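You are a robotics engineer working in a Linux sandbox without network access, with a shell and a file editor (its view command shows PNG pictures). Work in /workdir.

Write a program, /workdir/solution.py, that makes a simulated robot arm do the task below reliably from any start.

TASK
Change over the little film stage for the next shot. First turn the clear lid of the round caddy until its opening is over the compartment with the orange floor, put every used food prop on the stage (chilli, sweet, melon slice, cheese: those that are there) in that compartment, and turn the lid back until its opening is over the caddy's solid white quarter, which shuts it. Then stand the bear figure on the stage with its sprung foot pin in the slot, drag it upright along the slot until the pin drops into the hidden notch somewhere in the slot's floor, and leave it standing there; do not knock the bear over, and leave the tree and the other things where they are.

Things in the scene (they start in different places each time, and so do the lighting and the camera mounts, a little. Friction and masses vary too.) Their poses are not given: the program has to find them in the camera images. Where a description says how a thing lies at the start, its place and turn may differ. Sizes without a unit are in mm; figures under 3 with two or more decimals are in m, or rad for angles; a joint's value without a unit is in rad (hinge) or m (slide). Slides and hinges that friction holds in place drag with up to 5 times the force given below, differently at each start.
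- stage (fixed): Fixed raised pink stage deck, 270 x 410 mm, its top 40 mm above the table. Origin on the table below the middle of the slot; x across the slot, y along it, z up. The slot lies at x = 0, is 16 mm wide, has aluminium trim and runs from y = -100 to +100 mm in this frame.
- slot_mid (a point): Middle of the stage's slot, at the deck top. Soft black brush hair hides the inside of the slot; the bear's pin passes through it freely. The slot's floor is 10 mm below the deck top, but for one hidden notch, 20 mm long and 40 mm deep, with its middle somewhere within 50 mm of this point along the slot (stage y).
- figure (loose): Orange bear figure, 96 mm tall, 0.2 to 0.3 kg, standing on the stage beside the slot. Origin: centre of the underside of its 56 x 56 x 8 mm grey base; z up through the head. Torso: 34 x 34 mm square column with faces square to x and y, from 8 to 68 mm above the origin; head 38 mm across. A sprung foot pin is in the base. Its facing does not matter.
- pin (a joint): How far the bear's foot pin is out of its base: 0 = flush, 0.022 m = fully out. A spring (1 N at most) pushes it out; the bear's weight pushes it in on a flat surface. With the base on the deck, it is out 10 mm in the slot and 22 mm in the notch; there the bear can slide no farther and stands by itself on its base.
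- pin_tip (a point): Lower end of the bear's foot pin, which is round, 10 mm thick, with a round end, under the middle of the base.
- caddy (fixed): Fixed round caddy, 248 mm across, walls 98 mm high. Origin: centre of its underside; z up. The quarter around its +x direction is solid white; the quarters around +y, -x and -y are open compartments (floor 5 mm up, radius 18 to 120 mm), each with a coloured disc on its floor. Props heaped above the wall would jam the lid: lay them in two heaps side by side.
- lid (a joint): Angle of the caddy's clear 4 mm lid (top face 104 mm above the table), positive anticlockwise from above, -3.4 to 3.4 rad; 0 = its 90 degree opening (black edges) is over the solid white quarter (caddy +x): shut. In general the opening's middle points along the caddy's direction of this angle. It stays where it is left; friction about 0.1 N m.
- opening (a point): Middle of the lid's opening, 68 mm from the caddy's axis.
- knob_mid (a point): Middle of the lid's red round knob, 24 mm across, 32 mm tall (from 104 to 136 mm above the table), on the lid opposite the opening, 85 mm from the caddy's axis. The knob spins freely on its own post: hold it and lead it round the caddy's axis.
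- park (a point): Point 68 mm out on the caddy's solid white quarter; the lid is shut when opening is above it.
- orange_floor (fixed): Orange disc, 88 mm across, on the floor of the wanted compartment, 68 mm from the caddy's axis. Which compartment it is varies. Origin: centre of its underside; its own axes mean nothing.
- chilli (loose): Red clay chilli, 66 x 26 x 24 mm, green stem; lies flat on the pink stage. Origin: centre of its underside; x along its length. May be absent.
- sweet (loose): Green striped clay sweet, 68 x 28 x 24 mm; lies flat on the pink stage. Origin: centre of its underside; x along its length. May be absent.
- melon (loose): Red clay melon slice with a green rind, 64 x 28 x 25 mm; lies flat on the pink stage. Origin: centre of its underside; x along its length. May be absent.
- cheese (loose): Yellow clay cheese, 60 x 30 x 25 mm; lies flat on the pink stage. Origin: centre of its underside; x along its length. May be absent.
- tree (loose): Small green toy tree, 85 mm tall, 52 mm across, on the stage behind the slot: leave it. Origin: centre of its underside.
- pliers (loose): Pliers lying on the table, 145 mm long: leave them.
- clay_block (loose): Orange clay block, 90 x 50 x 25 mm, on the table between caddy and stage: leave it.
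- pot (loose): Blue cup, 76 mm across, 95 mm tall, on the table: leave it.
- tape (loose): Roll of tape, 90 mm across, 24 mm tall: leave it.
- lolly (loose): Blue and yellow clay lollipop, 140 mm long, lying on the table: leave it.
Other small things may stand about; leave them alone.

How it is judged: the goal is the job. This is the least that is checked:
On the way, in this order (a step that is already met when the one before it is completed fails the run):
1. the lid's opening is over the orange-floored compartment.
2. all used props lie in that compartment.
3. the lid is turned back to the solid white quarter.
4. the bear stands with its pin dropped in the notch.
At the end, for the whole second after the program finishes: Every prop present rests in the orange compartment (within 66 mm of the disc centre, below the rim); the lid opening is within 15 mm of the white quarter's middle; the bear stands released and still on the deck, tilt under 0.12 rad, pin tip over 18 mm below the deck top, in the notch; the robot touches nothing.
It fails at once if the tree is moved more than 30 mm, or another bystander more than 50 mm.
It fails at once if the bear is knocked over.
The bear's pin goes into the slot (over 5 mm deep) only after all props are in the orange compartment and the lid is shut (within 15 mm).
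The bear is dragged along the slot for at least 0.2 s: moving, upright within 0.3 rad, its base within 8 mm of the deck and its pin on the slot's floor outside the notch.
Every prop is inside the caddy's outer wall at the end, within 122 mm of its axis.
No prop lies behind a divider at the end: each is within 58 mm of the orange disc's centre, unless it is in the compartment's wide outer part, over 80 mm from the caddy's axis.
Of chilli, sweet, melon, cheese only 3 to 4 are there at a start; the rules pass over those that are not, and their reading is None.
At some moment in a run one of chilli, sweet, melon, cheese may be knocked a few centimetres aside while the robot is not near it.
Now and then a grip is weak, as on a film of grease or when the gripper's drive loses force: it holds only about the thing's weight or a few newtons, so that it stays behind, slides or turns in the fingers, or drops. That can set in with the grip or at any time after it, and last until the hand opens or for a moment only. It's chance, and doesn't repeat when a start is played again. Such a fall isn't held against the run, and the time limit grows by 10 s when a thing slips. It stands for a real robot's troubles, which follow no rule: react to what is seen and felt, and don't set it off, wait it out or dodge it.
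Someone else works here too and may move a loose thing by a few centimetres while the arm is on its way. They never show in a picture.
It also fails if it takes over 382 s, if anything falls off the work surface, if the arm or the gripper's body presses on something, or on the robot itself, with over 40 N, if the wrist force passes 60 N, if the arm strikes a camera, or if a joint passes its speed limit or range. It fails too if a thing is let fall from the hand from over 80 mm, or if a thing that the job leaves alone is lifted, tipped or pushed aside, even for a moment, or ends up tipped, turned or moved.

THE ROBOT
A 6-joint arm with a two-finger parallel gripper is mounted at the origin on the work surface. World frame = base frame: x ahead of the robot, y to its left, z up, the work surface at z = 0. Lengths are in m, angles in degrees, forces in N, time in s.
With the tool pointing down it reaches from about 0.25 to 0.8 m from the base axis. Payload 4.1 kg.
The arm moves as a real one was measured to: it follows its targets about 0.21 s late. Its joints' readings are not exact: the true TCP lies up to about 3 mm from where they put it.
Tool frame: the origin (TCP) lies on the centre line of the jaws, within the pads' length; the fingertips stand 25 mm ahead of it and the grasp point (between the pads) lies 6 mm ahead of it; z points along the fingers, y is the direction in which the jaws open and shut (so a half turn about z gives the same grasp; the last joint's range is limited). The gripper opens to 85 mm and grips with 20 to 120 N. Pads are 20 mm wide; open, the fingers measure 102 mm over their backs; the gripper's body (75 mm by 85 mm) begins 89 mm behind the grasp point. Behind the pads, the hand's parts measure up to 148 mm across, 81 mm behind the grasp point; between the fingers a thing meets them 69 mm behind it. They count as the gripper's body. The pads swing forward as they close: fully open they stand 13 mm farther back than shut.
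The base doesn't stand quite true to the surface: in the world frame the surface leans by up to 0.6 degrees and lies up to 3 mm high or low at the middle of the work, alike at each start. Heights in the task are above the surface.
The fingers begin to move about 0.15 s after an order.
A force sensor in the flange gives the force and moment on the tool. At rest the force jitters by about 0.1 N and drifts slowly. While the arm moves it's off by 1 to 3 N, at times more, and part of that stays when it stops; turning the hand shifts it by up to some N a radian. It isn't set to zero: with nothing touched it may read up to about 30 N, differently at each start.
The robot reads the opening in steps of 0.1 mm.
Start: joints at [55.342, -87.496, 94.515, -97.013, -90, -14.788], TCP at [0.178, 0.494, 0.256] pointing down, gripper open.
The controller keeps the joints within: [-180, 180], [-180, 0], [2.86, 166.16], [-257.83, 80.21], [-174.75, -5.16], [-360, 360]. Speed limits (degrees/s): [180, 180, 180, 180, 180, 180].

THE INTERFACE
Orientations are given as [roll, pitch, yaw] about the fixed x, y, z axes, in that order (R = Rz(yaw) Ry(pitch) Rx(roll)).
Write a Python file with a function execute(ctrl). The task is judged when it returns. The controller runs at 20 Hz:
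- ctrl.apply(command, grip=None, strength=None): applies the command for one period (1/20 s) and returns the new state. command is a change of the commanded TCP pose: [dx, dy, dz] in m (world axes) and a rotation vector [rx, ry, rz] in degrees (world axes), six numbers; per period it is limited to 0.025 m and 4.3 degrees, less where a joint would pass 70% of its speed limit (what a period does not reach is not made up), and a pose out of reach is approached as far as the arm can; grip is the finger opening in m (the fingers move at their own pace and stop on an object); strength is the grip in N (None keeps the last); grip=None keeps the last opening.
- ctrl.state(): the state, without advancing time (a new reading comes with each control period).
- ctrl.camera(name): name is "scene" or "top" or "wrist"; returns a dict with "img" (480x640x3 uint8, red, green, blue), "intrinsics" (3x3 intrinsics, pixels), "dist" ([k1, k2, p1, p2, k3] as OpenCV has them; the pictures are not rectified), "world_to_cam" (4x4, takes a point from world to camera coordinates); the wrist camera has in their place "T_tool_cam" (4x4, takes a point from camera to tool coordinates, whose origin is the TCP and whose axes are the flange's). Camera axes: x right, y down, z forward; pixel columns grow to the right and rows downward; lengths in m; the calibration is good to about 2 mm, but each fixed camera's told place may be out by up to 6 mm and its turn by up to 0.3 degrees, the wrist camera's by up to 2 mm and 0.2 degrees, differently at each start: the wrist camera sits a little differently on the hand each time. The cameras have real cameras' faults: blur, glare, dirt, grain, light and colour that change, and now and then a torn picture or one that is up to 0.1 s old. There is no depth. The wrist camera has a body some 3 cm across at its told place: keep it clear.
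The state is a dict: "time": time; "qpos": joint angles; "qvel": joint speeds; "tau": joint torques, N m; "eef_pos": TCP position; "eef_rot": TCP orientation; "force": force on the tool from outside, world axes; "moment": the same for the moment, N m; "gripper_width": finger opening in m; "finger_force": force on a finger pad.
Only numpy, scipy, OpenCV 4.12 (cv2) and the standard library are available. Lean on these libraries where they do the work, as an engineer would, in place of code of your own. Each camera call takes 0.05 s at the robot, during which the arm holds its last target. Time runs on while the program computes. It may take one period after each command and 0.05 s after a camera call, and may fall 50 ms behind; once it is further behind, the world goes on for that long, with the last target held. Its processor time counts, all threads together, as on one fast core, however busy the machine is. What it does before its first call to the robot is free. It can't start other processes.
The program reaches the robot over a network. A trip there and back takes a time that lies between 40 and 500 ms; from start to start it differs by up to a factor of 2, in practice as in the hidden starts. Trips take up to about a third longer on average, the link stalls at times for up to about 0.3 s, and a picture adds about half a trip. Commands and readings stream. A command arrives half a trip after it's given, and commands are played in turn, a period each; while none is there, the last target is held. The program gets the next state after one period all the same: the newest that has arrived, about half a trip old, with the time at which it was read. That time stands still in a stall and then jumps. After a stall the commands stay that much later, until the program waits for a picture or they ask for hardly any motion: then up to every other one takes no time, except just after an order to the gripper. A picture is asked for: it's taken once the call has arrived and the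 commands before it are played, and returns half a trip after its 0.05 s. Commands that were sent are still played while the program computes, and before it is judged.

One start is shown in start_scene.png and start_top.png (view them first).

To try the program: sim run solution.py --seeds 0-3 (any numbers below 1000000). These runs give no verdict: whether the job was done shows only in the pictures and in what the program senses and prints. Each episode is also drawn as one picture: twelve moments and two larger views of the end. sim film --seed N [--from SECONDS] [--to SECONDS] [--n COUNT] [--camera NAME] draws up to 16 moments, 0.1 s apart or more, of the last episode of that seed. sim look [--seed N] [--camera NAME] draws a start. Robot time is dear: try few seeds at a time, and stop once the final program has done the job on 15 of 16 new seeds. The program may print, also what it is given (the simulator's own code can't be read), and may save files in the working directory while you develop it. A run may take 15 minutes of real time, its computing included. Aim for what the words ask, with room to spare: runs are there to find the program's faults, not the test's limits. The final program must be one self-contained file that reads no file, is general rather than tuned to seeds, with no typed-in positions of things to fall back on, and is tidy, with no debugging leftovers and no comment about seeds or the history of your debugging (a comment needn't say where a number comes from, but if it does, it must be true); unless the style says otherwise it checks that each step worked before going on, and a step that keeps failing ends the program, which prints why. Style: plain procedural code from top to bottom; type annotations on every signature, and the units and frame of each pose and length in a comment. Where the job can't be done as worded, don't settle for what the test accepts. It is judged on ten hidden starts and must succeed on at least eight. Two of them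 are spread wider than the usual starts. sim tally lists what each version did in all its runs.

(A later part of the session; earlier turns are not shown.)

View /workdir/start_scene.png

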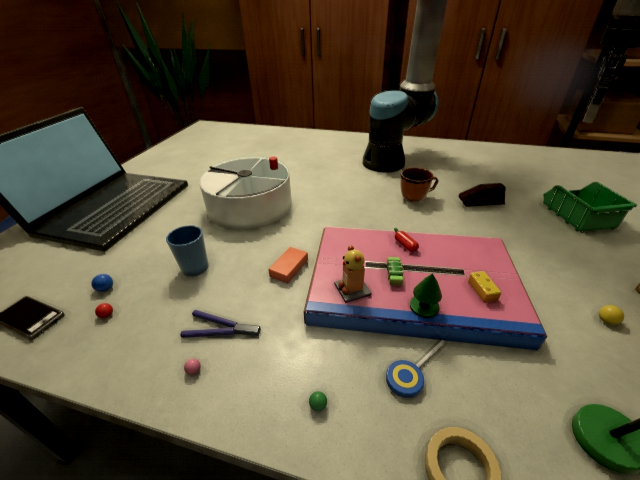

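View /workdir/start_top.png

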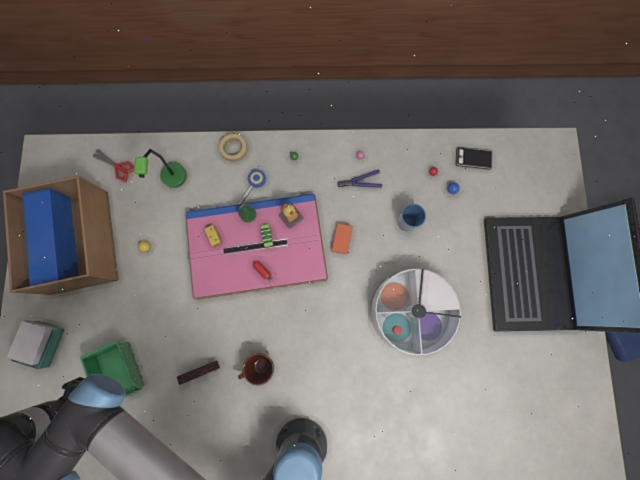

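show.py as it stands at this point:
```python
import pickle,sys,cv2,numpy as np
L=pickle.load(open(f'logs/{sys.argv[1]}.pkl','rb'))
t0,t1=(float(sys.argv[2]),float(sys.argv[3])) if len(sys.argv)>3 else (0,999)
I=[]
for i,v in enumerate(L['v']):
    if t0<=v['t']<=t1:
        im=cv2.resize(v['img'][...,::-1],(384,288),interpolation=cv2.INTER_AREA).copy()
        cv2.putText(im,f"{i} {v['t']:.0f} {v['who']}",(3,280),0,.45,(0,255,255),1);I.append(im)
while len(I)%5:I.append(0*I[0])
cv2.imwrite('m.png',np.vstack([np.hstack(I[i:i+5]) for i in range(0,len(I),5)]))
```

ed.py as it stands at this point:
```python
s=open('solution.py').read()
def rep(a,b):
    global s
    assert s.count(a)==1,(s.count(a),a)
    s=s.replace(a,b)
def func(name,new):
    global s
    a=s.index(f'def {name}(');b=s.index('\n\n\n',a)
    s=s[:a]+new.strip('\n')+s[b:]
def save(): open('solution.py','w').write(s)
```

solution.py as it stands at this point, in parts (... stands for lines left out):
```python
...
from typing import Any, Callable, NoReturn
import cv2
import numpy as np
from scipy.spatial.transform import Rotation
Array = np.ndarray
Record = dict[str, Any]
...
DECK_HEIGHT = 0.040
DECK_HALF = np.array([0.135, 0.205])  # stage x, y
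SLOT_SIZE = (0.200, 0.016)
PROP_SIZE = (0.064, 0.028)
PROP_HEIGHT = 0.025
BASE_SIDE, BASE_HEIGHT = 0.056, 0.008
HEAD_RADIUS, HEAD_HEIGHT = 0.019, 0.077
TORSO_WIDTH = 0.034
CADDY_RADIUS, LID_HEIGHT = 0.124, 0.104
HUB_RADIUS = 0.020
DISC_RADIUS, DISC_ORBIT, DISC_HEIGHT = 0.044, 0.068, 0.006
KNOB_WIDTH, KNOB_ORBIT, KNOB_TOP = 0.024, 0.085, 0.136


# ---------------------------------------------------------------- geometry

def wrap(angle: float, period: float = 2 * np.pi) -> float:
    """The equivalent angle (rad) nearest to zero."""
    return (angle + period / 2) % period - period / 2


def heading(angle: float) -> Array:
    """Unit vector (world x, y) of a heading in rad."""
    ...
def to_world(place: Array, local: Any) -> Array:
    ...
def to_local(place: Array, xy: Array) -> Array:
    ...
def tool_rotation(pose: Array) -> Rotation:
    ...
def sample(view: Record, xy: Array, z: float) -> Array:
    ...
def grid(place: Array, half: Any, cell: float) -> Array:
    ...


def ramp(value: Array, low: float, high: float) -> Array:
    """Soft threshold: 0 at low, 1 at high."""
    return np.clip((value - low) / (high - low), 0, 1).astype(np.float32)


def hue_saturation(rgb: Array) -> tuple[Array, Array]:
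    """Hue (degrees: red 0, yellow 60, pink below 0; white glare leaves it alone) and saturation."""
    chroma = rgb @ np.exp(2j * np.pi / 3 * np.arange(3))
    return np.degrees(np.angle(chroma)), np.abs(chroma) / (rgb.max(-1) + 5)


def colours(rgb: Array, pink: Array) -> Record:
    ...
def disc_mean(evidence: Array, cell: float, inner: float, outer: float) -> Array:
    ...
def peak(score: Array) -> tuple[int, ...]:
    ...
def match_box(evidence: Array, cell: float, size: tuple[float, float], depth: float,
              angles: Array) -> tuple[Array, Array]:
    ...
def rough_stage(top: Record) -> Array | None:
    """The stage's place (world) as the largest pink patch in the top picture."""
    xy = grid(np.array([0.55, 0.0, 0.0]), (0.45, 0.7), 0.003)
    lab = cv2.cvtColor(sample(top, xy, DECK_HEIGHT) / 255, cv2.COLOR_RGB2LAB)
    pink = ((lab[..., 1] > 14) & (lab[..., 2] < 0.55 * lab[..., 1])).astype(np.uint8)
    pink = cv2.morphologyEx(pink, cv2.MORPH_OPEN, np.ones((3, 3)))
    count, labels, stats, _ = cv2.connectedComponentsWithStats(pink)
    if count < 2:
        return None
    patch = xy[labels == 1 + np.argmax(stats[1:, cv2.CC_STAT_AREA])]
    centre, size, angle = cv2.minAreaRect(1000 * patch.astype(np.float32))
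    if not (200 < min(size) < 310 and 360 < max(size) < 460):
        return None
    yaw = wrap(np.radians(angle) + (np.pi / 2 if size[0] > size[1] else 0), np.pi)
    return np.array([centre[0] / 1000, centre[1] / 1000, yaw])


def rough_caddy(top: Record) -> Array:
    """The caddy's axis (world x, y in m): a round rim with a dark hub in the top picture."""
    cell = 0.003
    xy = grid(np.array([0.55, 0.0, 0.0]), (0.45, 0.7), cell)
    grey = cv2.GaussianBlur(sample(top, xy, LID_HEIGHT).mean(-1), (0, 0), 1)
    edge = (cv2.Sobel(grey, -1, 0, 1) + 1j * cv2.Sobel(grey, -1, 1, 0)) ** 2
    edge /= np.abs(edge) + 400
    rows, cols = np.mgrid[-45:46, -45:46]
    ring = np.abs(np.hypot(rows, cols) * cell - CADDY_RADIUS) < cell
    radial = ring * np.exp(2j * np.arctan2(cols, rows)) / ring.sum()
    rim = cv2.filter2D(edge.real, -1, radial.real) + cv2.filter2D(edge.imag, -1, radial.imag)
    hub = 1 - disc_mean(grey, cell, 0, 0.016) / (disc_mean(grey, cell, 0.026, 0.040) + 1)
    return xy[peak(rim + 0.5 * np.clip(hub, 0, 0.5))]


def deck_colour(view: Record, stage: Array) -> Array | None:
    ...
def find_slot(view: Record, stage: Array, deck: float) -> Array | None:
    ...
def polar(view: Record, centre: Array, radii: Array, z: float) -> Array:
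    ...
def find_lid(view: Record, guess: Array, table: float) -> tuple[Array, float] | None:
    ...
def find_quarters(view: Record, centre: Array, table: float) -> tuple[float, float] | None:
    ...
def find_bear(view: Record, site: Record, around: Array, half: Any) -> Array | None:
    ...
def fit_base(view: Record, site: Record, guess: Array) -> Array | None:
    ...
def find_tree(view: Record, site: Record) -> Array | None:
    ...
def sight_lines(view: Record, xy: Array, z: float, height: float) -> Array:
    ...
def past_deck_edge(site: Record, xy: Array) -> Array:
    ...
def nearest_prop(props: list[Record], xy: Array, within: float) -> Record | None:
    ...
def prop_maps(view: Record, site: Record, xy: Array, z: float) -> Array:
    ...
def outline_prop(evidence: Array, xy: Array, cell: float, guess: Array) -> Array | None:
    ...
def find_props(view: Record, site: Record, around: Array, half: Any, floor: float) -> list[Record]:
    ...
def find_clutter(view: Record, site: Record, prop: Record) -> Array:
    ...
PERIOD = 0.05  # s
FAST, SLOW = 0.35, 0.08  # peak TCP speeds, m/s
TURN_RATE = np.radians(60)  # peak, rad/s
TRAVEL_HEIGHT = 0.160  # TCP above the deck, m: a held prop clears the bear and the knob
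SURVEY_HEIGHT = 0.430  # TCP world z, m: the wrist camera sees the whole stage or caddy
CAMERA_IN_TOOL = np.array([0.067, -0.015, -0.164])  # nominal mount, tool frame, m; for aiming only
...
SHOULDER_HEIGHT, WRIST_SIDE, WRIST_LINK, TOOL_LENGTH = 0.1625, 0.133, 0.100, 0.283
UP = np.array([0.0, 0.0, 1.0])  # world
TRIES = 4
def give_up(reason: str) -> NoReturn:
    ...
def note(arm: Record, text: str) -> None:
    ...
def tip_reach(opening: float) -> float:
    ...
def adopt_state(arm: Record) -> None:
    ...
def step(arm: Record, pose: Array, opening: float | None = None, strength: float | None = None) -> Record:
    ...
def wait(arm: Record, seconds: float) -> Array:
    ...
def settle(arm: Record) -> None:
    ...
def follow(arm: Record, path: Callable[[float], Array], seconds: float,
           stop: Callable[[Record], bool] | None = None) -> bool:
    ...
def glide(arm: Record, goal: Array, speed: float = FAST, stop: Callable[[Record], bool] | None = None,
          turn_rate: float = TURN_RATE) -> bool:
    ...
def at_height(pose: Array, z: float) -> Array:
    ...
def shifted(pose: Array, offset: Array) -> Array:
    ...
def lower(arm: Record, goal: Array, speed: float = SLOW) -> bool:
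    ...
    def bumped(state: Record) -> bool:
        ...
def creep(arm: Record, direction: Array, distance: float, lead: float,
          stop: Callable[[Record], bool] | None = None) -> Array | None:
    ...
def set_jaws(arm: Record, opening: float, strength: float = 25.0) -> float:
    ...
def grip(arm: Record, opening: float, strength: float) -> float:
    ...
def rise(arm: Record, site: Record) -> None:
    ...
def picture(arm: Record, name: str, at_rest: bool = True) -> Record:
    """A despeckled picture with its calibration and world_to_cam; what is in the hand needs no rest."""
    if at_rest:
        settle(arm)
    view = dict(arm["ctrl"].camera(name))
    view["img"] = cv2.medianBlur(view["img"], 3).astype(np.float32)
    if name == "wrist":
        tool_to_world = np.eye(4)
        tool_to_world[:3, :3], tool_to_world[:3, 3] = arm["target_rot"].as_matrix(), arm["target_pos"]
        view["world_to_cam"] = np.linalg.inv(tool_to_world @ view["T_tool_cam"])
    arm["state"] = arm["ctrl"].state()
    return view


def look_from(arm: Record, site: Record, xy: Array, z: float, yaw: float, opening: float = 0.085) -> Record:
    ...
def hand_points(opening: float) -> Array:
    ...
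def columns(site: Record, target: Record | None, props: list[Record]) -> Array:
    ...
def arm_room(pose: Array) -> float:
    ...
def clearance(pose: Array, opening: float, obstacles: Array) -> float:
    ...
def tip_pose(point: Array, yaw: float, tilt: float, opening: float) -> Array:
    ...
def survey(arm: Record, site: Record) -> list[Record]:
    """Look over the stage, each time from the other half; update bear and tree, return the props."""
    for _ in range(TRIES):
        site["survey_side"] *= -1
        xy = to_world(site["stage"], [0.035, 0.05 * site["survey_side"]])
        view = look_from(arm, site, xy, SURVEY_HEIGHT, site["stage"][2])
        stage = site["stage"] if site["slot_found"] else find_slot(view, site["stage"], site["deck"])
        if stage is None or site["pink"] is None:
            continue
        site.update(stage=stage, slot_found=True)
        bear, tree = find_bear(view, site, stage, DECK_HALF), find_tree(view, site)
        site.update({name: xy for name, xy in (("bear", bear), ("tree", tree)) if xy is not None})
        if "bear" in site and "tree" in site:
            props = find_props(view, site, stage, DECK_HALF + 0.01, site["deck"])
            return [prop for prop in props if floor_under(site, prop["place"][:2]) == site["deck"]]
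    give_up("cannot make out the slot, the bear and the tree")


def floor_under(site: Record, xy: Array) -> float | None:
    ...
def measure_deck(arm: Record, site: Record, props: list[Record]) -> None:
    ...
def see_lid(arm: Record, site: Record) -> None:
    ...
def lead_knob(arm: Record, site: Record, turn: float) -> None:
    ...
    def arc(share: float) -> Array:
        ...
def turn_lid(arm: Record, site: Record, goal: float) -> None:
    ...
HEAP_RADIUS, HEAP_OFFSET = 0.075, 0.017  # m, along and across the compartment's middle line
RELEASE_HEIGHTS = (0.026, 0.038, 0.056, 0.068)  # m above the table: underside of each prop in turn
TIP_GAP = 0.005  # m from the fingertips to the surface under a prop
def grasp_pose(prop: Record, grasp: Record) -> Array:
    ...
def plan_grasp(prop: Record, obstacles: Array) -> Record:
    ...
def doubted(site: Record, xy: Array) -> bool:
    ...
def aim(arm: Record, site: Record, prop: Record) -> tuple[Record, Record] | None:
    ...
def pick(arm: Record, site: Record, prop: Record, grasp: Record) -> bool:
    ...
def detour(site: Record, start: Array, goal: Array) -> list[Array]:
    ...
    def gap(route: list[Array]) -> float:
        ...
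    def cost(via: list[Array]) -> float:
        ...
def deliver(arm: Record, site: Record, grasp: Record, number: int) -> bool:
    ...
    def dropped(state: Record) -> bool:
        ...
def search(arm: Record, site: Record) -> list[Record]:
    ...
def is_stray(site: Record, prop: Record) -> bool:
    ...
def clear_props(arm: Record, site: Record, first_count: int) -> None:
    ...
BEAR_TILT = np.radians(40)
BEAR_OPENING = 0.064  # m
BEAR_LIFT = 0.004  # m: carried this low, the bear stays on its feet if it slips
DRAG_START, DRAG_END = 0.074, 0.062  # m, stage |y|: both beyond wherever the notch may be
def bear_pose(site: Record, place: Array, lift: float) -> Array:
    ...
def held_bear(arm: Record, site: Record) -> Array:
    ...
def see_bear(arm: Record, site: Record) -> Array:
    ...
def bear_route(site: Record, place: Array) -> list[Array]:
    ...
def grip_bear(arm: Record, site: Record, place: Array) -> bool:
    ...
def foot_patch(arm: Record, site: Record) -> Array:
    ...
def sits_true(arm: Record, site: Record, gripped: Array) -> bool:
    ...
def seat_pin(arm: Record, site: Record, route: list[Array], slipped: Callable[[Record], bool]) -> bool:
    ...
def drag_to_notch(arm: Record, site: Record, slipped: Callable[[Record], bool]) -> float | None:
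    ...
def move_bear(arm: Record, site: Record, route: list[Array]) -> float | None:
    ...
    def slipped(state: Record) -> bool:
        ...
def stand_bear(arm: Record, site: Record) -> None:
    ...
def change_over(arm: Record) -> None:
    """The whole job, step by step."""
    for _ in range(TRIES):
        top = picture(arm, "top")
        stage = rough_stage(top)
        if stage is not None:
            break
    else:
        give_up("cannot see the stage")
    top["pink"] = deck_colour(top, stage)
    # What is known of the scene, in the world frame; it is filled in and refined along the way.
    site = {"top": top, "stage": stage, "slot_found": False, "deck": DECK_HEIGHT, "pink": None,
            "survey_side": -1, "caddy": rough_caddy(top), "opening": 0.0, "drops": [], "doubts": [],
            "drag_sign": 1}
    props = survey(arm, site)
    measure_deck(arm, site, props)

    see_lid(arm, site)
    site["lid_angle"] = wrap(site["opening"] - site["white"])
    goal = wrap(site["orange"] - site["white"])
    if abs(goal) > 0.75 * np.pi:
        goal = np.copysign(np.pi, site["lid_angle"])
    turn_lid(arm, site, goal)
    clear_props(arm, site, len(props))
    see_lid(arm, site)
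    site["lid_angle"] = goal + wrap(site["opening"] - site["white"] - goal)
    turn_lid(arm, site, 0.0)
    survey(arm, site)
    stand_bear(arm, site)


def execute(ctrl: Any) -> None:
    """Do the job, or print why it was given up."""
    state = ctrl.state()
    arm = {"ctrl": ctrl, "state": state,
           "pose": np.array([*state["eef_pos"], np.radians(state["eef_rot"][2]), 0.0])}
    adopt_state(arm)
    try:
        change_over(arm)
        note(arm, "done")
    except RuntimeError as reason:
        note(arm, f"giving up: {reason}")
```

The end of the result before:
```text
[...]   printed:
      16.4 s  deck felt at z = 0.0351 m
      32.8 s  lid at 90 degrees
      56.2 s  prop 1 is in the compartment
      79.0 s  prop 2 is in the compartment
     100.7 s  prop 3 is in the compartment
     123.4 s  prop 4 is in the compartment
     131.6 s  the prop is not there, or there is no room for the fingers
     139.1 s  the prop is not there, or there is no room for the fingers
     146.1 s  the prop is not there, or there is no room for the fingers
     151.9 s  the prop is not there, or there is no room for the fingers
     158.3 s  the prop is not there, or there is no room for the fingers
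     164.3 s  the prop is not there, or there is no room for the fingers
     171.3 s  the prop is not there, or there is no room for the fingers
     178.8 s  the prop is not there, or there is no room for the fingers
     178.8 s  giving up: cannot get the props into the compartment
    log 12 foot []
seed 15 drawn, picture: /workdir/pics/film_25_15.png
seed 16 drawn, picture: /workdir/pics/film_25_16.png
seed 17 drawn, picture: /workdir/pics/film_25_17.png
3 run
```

```bash
cd /workdir; python3 show.py 12 120 142; cp m.png a.png; python3 show.py 10 110 198; cp m.png b.png;  python3 -c "
import cv2,numpy as np;cv2.imwrite('m2.png',np.vstack([cv2.imread('a.png'),cv2.imread('b.png')]))"; python3 show.py 11 36 210; cat > ev.py <<'E'
import pickle,numpy as np,sys
from scipy.ndimage import median_filter
for k in sys.argv[1:]:
    S=np.array(pickle.load(open(f'logs/{k}.pkl','rb'))['s'])
    d=np.linalg.norm(S[:,9:12]-median_filter(S[:,9:12],(161,1)),axis=1);ev=[]
    while d.max()>13: i=d.argmax();ev.append((round(S[i,0],1),round(d[i]),round(S[i,8]*1000),round(S[i,12]*1000)));d[max(i-40,0):i+40]=0
    print(k,sorted(np.array(ev).tolist()))
E
python3 ev.py 6 7 8 9 10 11 12 13 14
```

View /workdir/m2.png

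View /workdir/m.png

```text
6 [[15.8, 18.0, 60.0, 0.0]]
7 [[15.4, 17.0, 59.0, 0.0]]
8 [[13.8, 25.0, 61.0, 0.0], [108.7, 24.0, 65.0, 27.0], [167.6, 14.0, 85.0, 33.0]]
9 [[16.3, 21.0, 60.0, 0.0], [73.5, 20.0, 65.0, 27.0], [256.6, 14.0, 86.0, 32.0], [288.5, 14.0, 84.0, 33.0]]
10 [[14.8, 23.0, 60.0, 0.0], [102.1, 15.0, 65.0, 25.0], [138.8, 15.0, 122.0, 56.0], [175.4, 42.0, 18.0, 56.0], [259.5, 15.0, 85.0, 32.0]]
11 [[15.8, 22.0, 61.0, 0.0], [59.4, 21.0, 65.0, 27.0], [149.6, 16.0, 15.0, 56.0], [253.7, 15.0, 87.0, 33.0]]
12 [[16.1, 20.0, 60.0, 0.0], [46.7, 13.0, 60.0, 63.0]]
13 [[14.7, 35.0, 61.0, 0.0], [198.5, 13.0, 86.0, 32.0], [218.9, 15.0, 87.0, 32.0], [227.5, 14.0, 86.0, 32.0]]
14 [[16.5, 19.0, 60.0, 0.0], [236.5, 15.0, 85.0, 33.0]]
```

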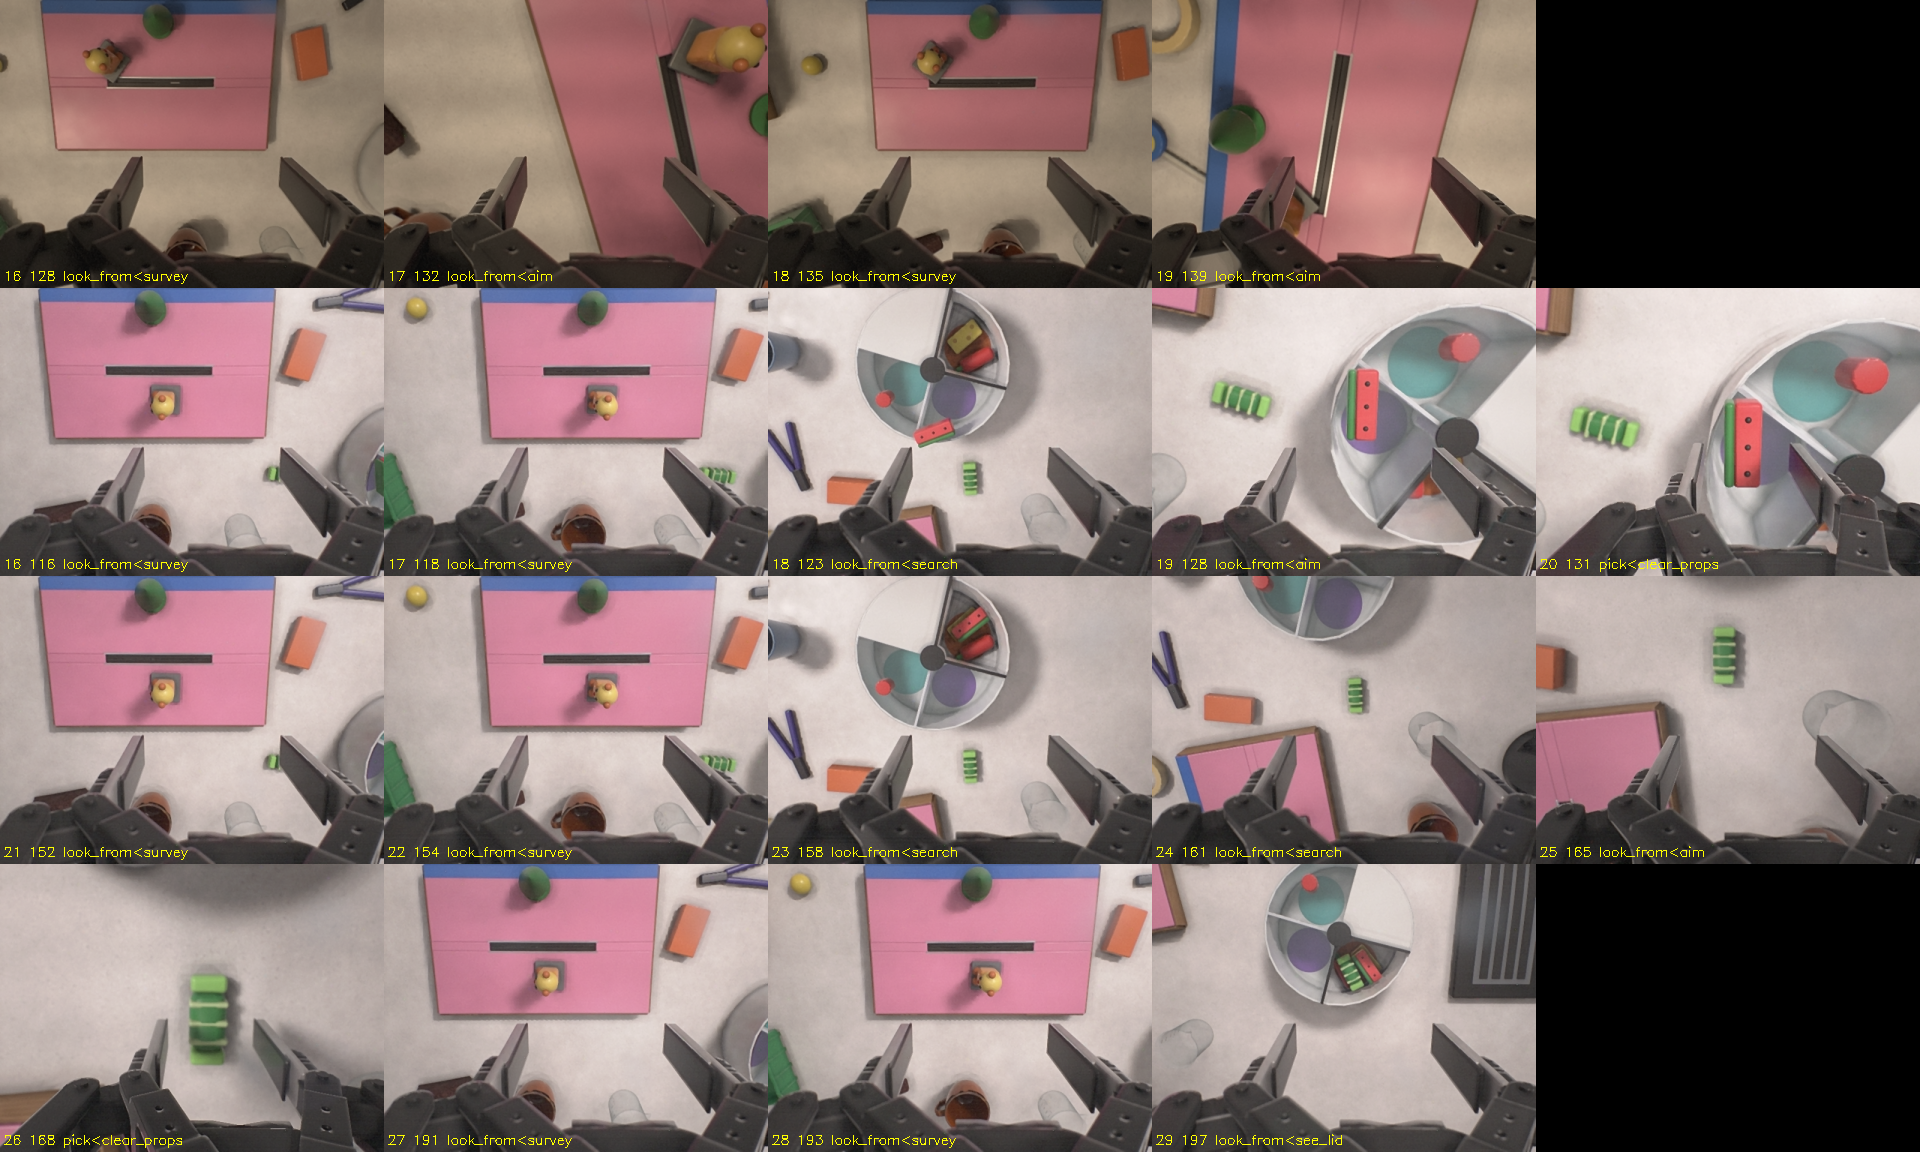

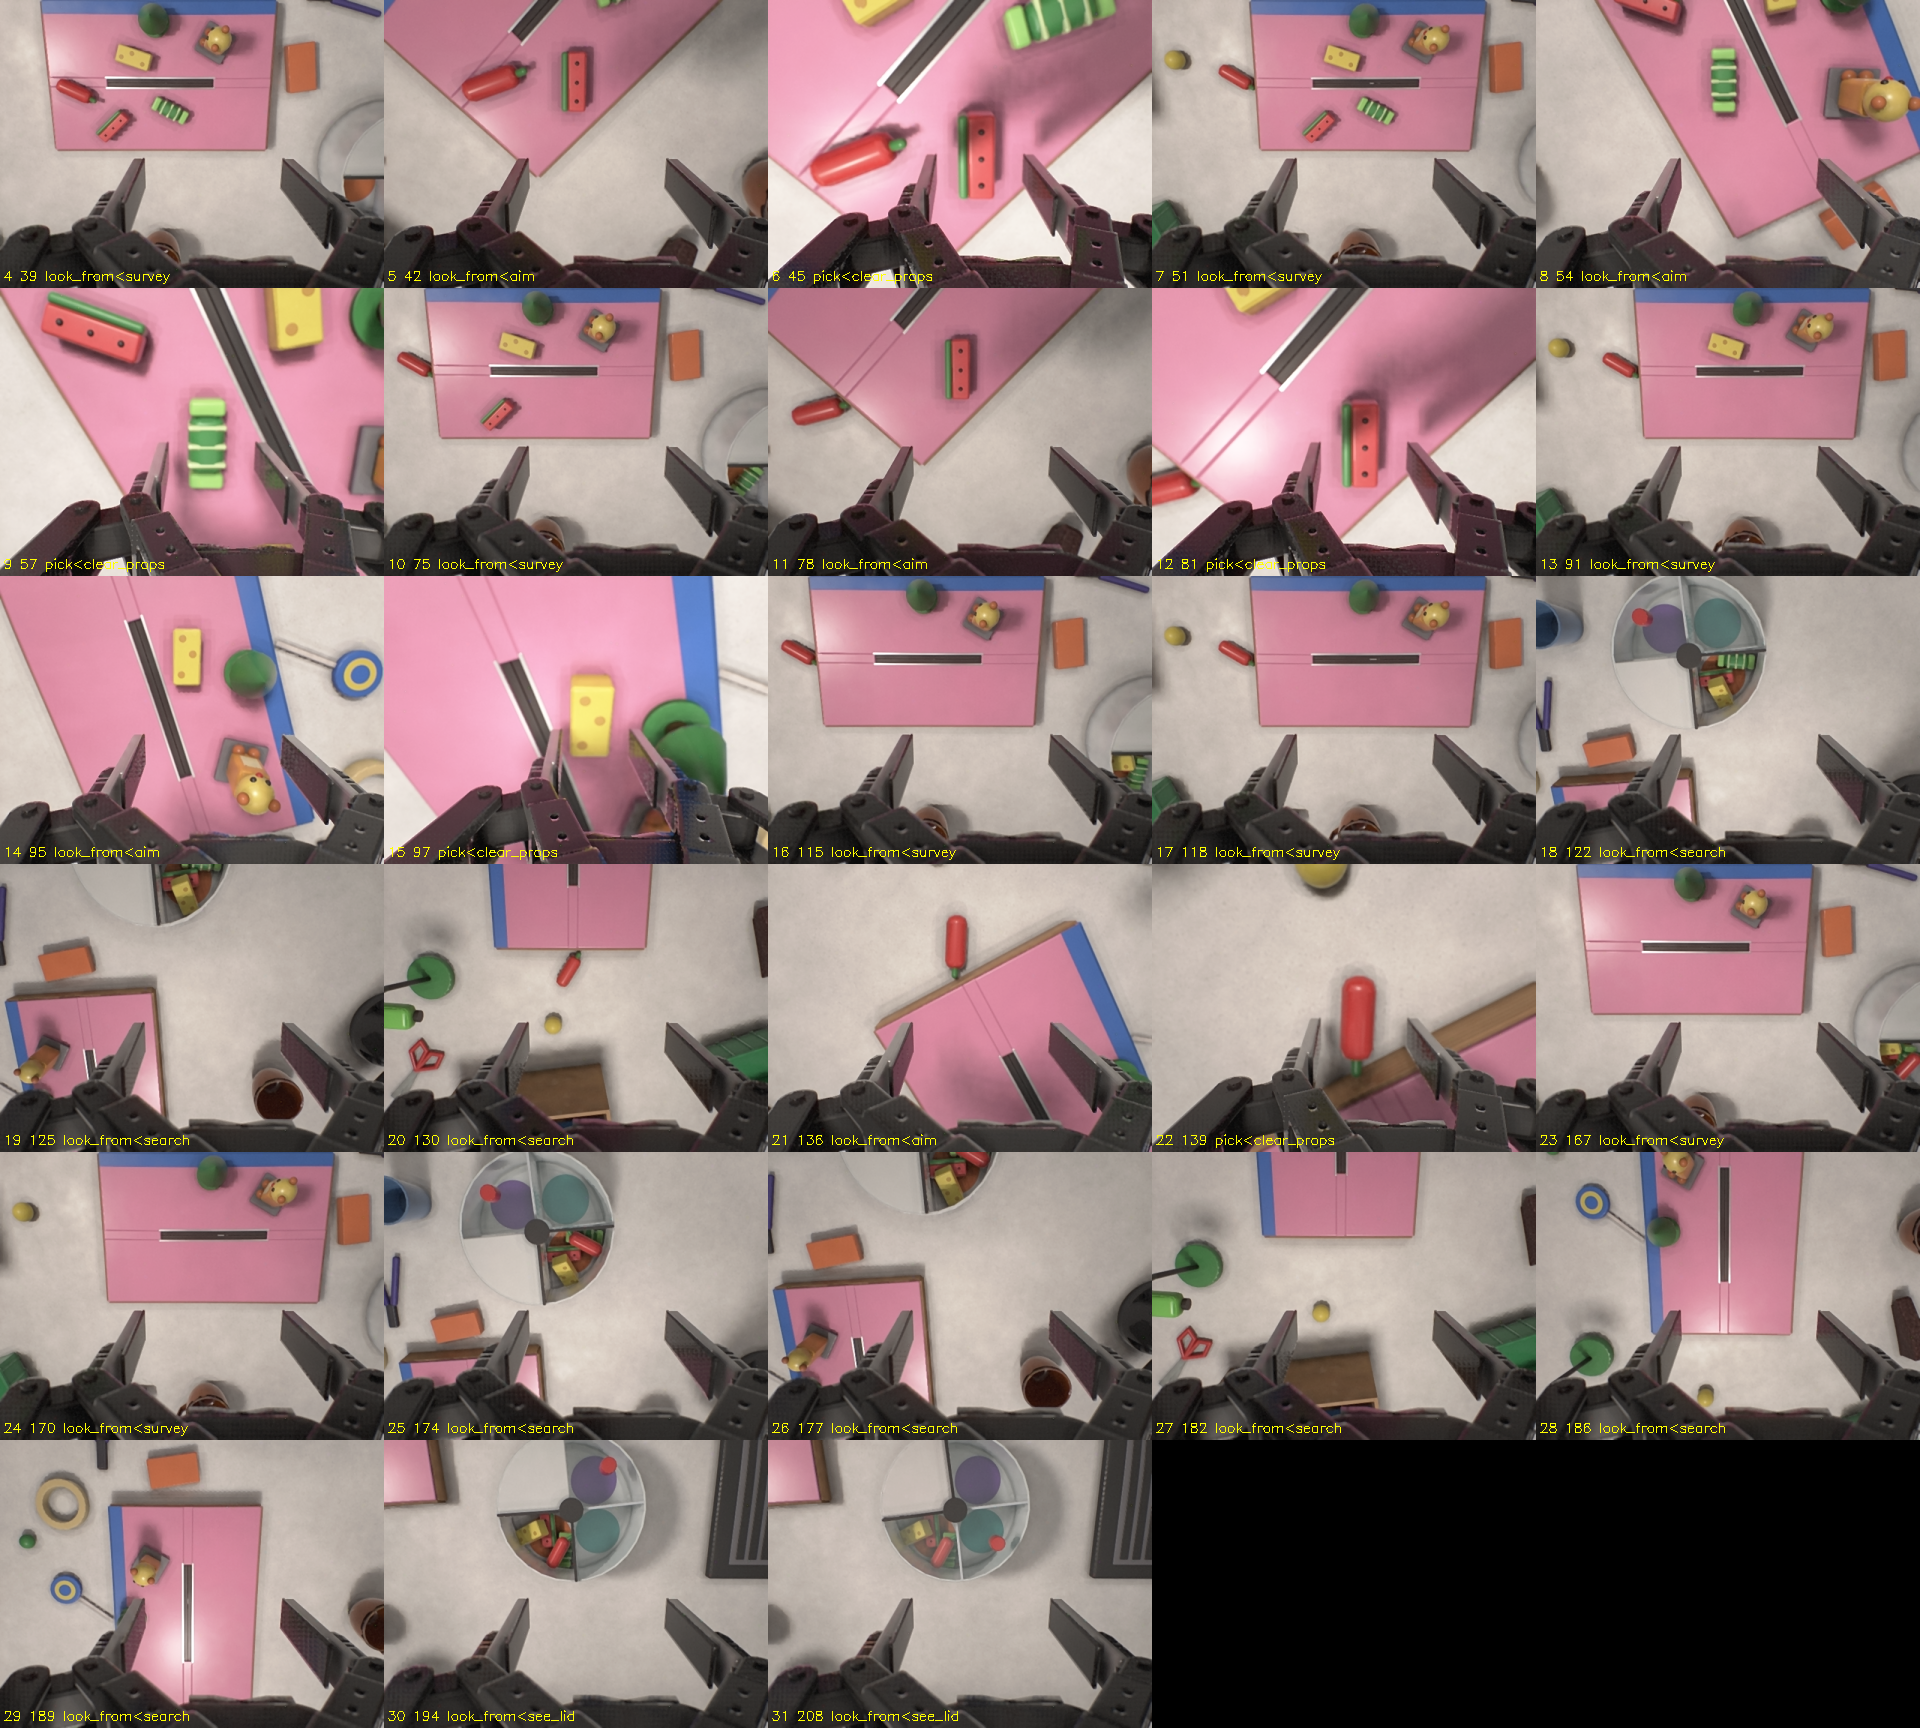

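```bash
cd /workdir; cat > t5.py <<'E'
import pickle
from solution import *
out=[]
for k,i in ((12,4),(12,7),(12,16),(12,5),(12,17),(11,4),(5,4),(0,4)):
    v=pickle.load(open(f'logs/{k}.pkl','rb'))['v'][i];v['img']=v['img'].astype(np.float32);st=v['site']
    pink=deck_colour(v,st['stage']);pink=st['pink'] if pink is None else pink
    rgb=sample(v,grid(st['stage'],(0.15,0.24),0.0012),0.048);C=colours(rgb,pink)
    h,s=hue_saturation(rgb);dh,ds=hue_saturation(pink);print(k,i,pink,dh,ds,'table',h[5,200],s[5,200])
    cm=lambda x,a,b:cv2.applyColorMap((ramp(x,a,b)*255).astype(np.uint8),cv2.COLORMAP_TURBO)
    out.append(np.hstack([rgb[...,::-1].astype(np.uint8),cm(h-dh,-10,20),cm(s,0,0.8),(np.stack([C['grey'],C['green']+C['yellow'],C['red']+C['yellow']],-1).clip(0,1)*255).astype(np.uint8)]))
cv2.imwrite('m.png',np.vstack(out))
E
python3 t5.py
```

View /workdir/m.png

```text
12 4 [161.     99.125 100.   ] -0.706652273527563 0.3701335723890678 table 33.56493427838109 0.19993258757705035
12 7 [156.5     95.      96.5625] -1.276669799567055 0.37606084392264977 table 33.15244753853331 0.1994483530126076
12 16 [160.52734  99.      100.03711] -0.8434397151762963 0.36861221015843293 table 33.039211914219685 0.20029624234059223
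12 5 [190.41406  117.194336 118.02344 ] -0.5650471166459078 0.3725868825701459 table 33.63081924444065 0.20155534034687522
12 17 [148.        89.890625  90.9834  ] -0.9418916312041317 0.3762795241381629 table 32.25744741743551 0.2065151270578706
11 4 [206.04443 133.06104 151.89893] -14.394515257414007 0.3109516218175306 table 25.944363621804516 0.08840877384056686
5 4 [211.4375 135.     154.    ] -13.810538848282125 0.31847645011565623 table 29.651796563433432 0.1259588095774436
0 4 [253.39551 205.32812 227.34375] -27.224526441766585 0.16128942508633698 table 47.46314512157224 0.015395146921391215
```

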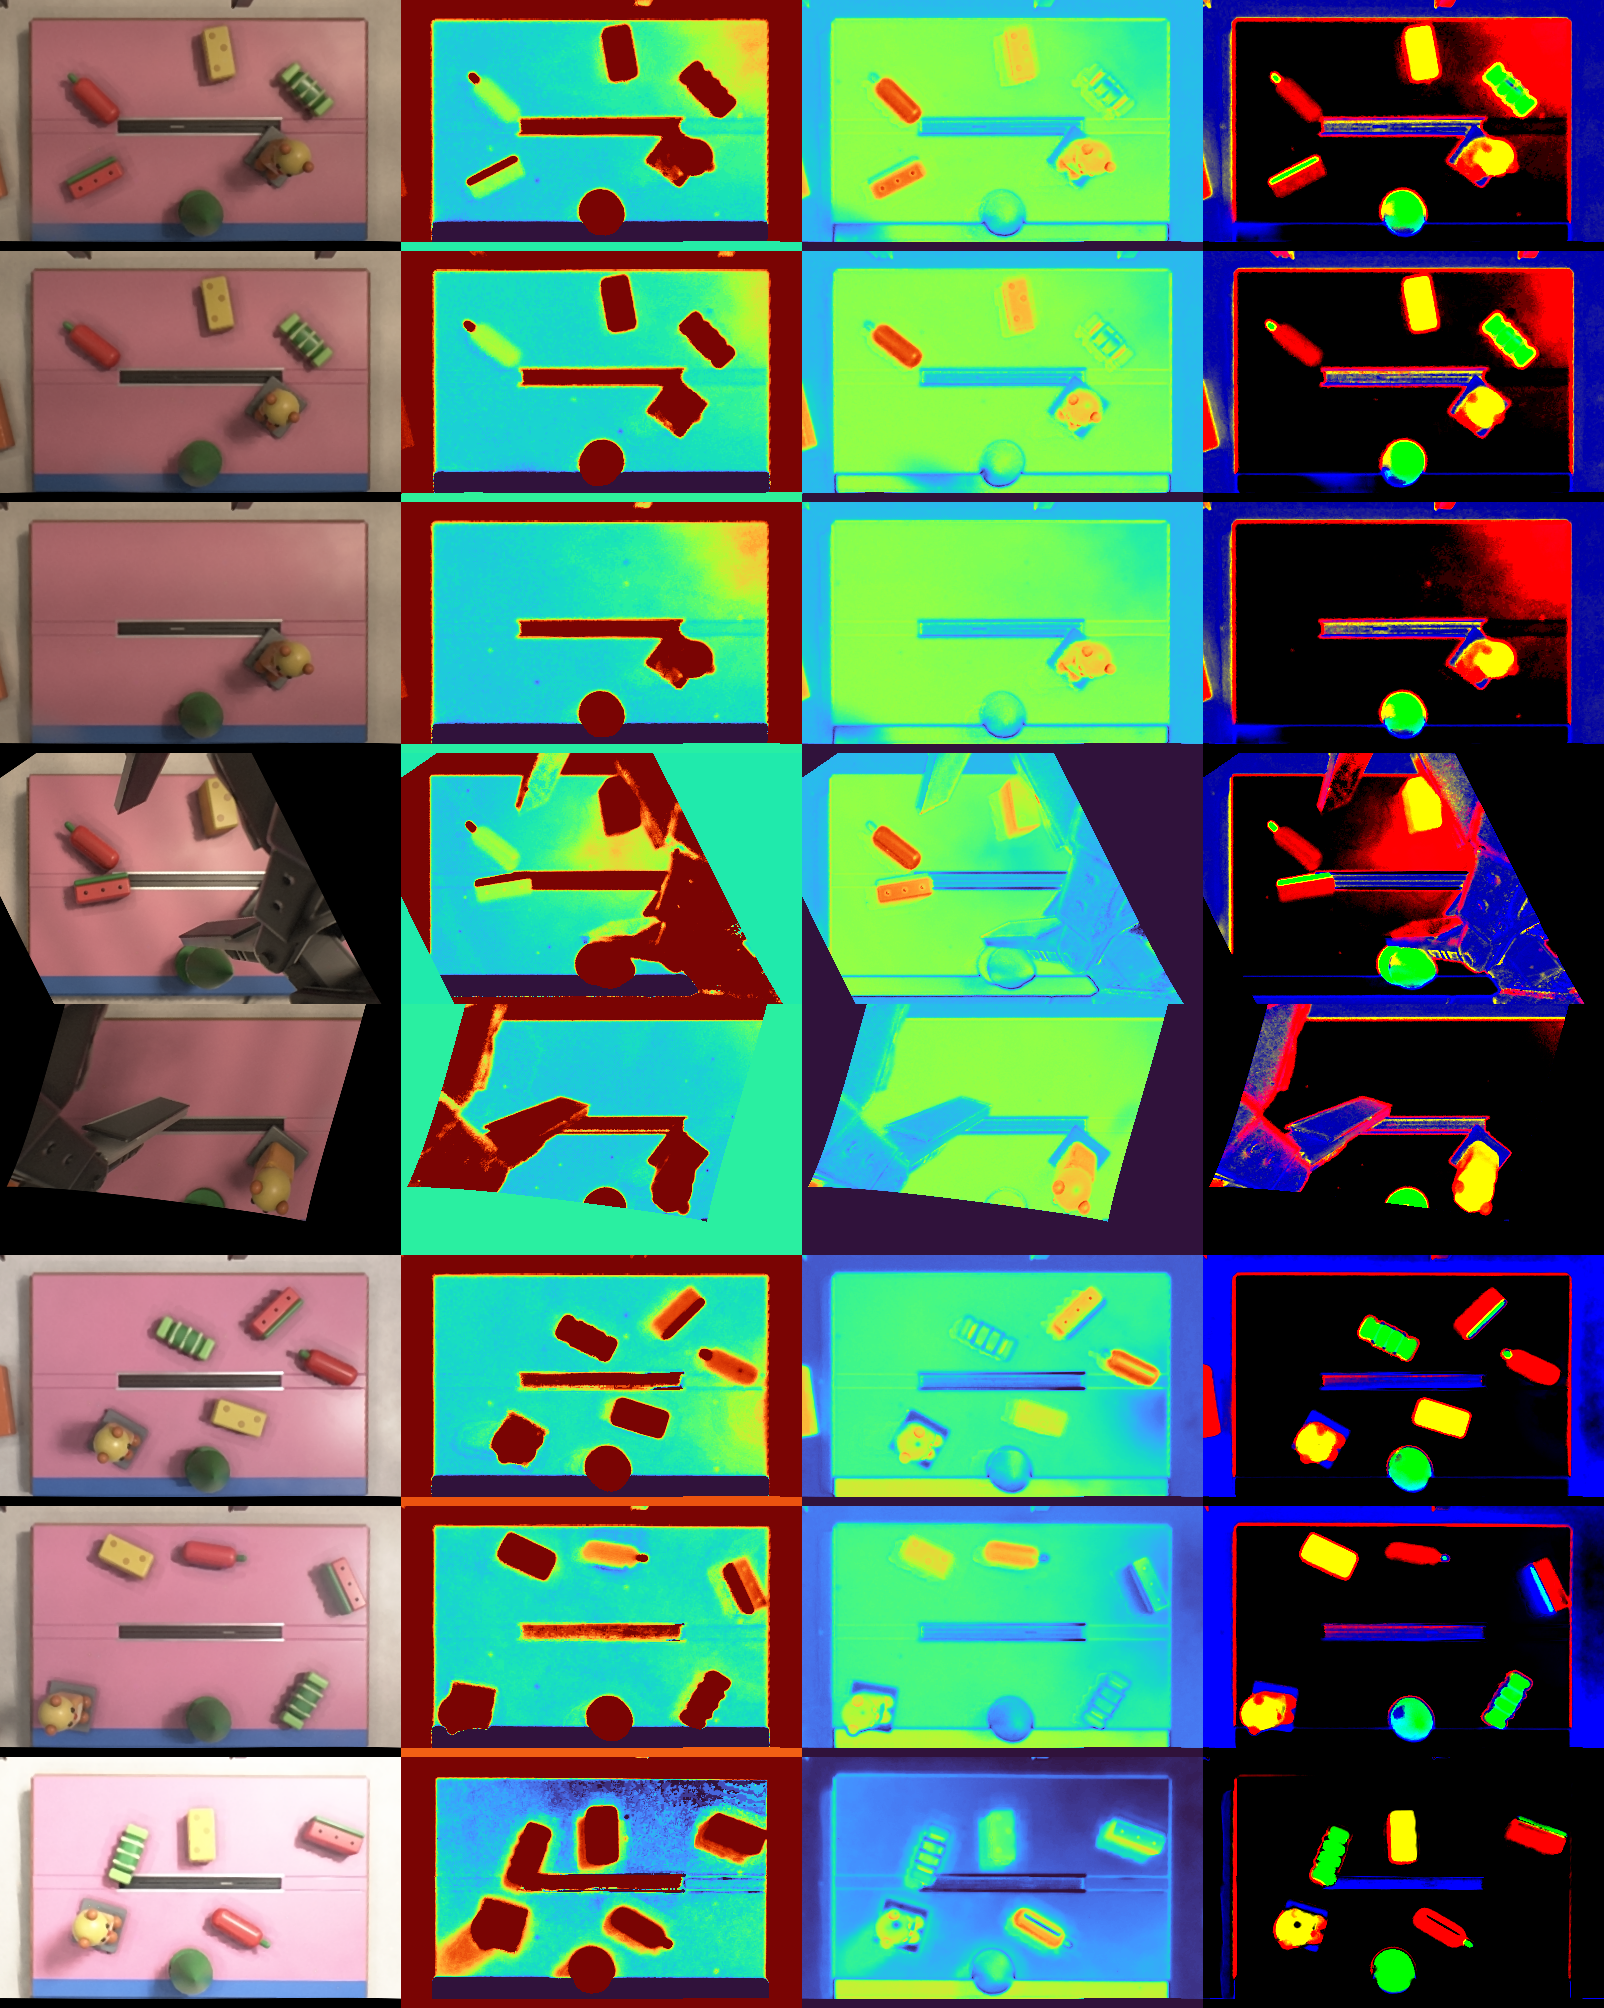

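```bash
cd /workdir; cat > e4.py <<'E'
from ed import *
rep('''def hue_saturation(''','''def white_balance(view: Record, xy: Array) -> Array:
    """Make the table neutral in a picture, given world points xy (m) mostly on it; return the RGB gains."""
    rgb = sample(view, xy, 0.0).reshape(-1, 3)
    rgb = rgb[rgb.min(1) > 0.6 * np.percentile(rgb.min(1), 80)]
    gains = np.median(rgb.mean(1, keepdims=True) / rgb, 0).astype(np.float32)
    view["img"] = view["img"] * gains
    return gains


def hue_saturation(''')
rep('''        view["world_to_cam"] = np.linalg.inv(''','''        view["img"] *= arm["wrist_gains"]
        view["world_to_cam"] = np.linalg.inv(''')
rep('''        stage = site["stage"] if site["slot_found"] else''','''        beside = grid(site["stage"], (0.12, 0.4), 0.01)
        arm["wrist_gains"] *= white_balance(view, beside[:, past_deck_edge(site, beside[12]) > 0.03])
        site["pink"] = deck_colour(view, site["stage"])
        stage = site["stage"] if site["slot_found"] else''')
rep('''        stage = rough_stage(top)
''','''        white_balance(top, grid(WORK_MIDDLE, (0.3, 0.55), 0.01))
        stage = rough_stage(top)
''')
import ed
ed.s=ed.s.replace("grid(np.array([0.55, 0.0, 0.0]), (0.45, 0.7),","grid(WORK_MIDDLE, WORK_HALF,")
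rep('''

# ---------------------------------------------------------------- geometry''','''
# The part of the table in which the stage and the caddy are sought: a place (world) and half sizes, m.
WORK_MIDDLE, WORK_HALF = np.array([0.55, 0.0, 0.0]), (0.45, 0.7)


# ---------------------------------------------------------------- geometry''')
rep('''    arm = {"ctrl": ctrl, "state": state,
''','''    arm = {"ctrl": ctrl, "state": state, "wrist_gains": np.ones(3, np.float32),
''')
save()
E
python3 e4.py; cat > t6.py <<'E'
import pickle,glob
from solution import *
for k in range(len(glob.glob('logs/*'))):
    L=pickle.load(open(f'logs/{k}.pkl','rb'));v=L['v'][4];v['img']=v['img'].astype(np.float32);st=v['site']
    P=find_props(v,st,st['stage'],DECK_HALF,st['deck'])
    beside=grid(st['stage'],(0.12,0.4),0.01);g=white_balance(v,beside[:,past_deck_edge(st,beside[12])>0.03])
    pink=deck_colour(v,st['stage']);h,s=hue_saturation(sample(v,grid(st['stage'],DECK_HALF-.025,.004),.04));m=(h<-5)&(h>-60)&(s>.1)
    o=[]
    for p in P:
        hh,ss=hue_saturation(sample(v,grid(p['place'],(.02,.006),.002),st['deck']+.02));o.append((round(float(np.median(hh))),round(float(np.median(ss)),2)))
    print(k,g.round(2),np.round(hue_saturation(pink),2),np.percentile(h[m],[5,85]).round(),sorted(o))
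E
python3 t6.py
```

```text
0 [0.98 0.99 1.03] [-41.42   0.16] [-53. -26.] [(-2, 0.27), (0, 0.46), (62, 0.3), (112, 0.3)]
1 [0.94 1.   1.07] [-31.86   0.26] [-34. -31.] [(-1, 0.55), (121, 0.29)]
2 [0.96 1.01 1.04] [-24.48   0.26] [-29. -23.] [(-1, 0.5), (52, 0.46), (119, 0.33)]
3 [1.03 0.99 0.98] [-27.04   0.28] [-29. -25.] [(-2, 0.49), (-1, 0.58), (52, 0.46), (116, 0.31)]
4 [0.94 1.   1.07] [-28.76   0.27] [-29. -26.] [(-3, 0.42), (-1, 0.56), (121, 0.35)]
5 [0.94 1.   1.07] [-27.79   0.27] [-34. -27.] [(-10, 0.22), (-5, 0.5), (51, 0.44), (120, 0.25)]
6 [0.94 1.   1.07] [-30.9    0.26] [-35. -29.] [(-2, 0.44), (-1, 0.54), (122, 0.34)]
7 [0.97 0.99 1.04] [-27.35   0.28] [-29. -26.] [(-3, 0.51), (-1, 0.54), (50, 0.47), (115, 0.32)]
8 [0.94 0.99 1.08] [-29.56   0.27] [-33. -29.] [(-2, 0.49), (-1, 0.55), (52, 0.45), (119, 0.23)]
9 [0.94 1.   1.07] [-27.56   0.27] [-34. -27.] [(-10, 0.22), (-4, 0.51), (51, 0.44), (119, 0.25)]
10 [0.95 1.01 1.04] [-23.93   0.27] [-27. -24.] [(-1, 0.47), (-1, 0.54), (52, 0.42), (120, 0.32)]
11 [0.95 1.   1.05] [-25.09   0.27] [-27. -23.] [(-1, 0.44), (0, 0.55), (52, 0.42), (113, 0.32)]
12 [0.88 0.99 1.16] [-24.39   0.26] [-26. -23.] [(-25, 0.15), (-23, 0.18), (-23, 0.21), (0, 0.51), (0, 0.58), (52, 0.4), (113, 0.22)]
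13 [1.02 1.02 0.96] [-25.     0.28] [-28. -23.] [(-1, 0.48), (0, 0.58), (50, 0.46), (113, 0.31)]
14 [0.97 1.   1.03] [-25.58   0.27] [-33. -26.] [(-2, 0.5), (-1, 0.57), (51, 0.45), (117, 0.34)]
```

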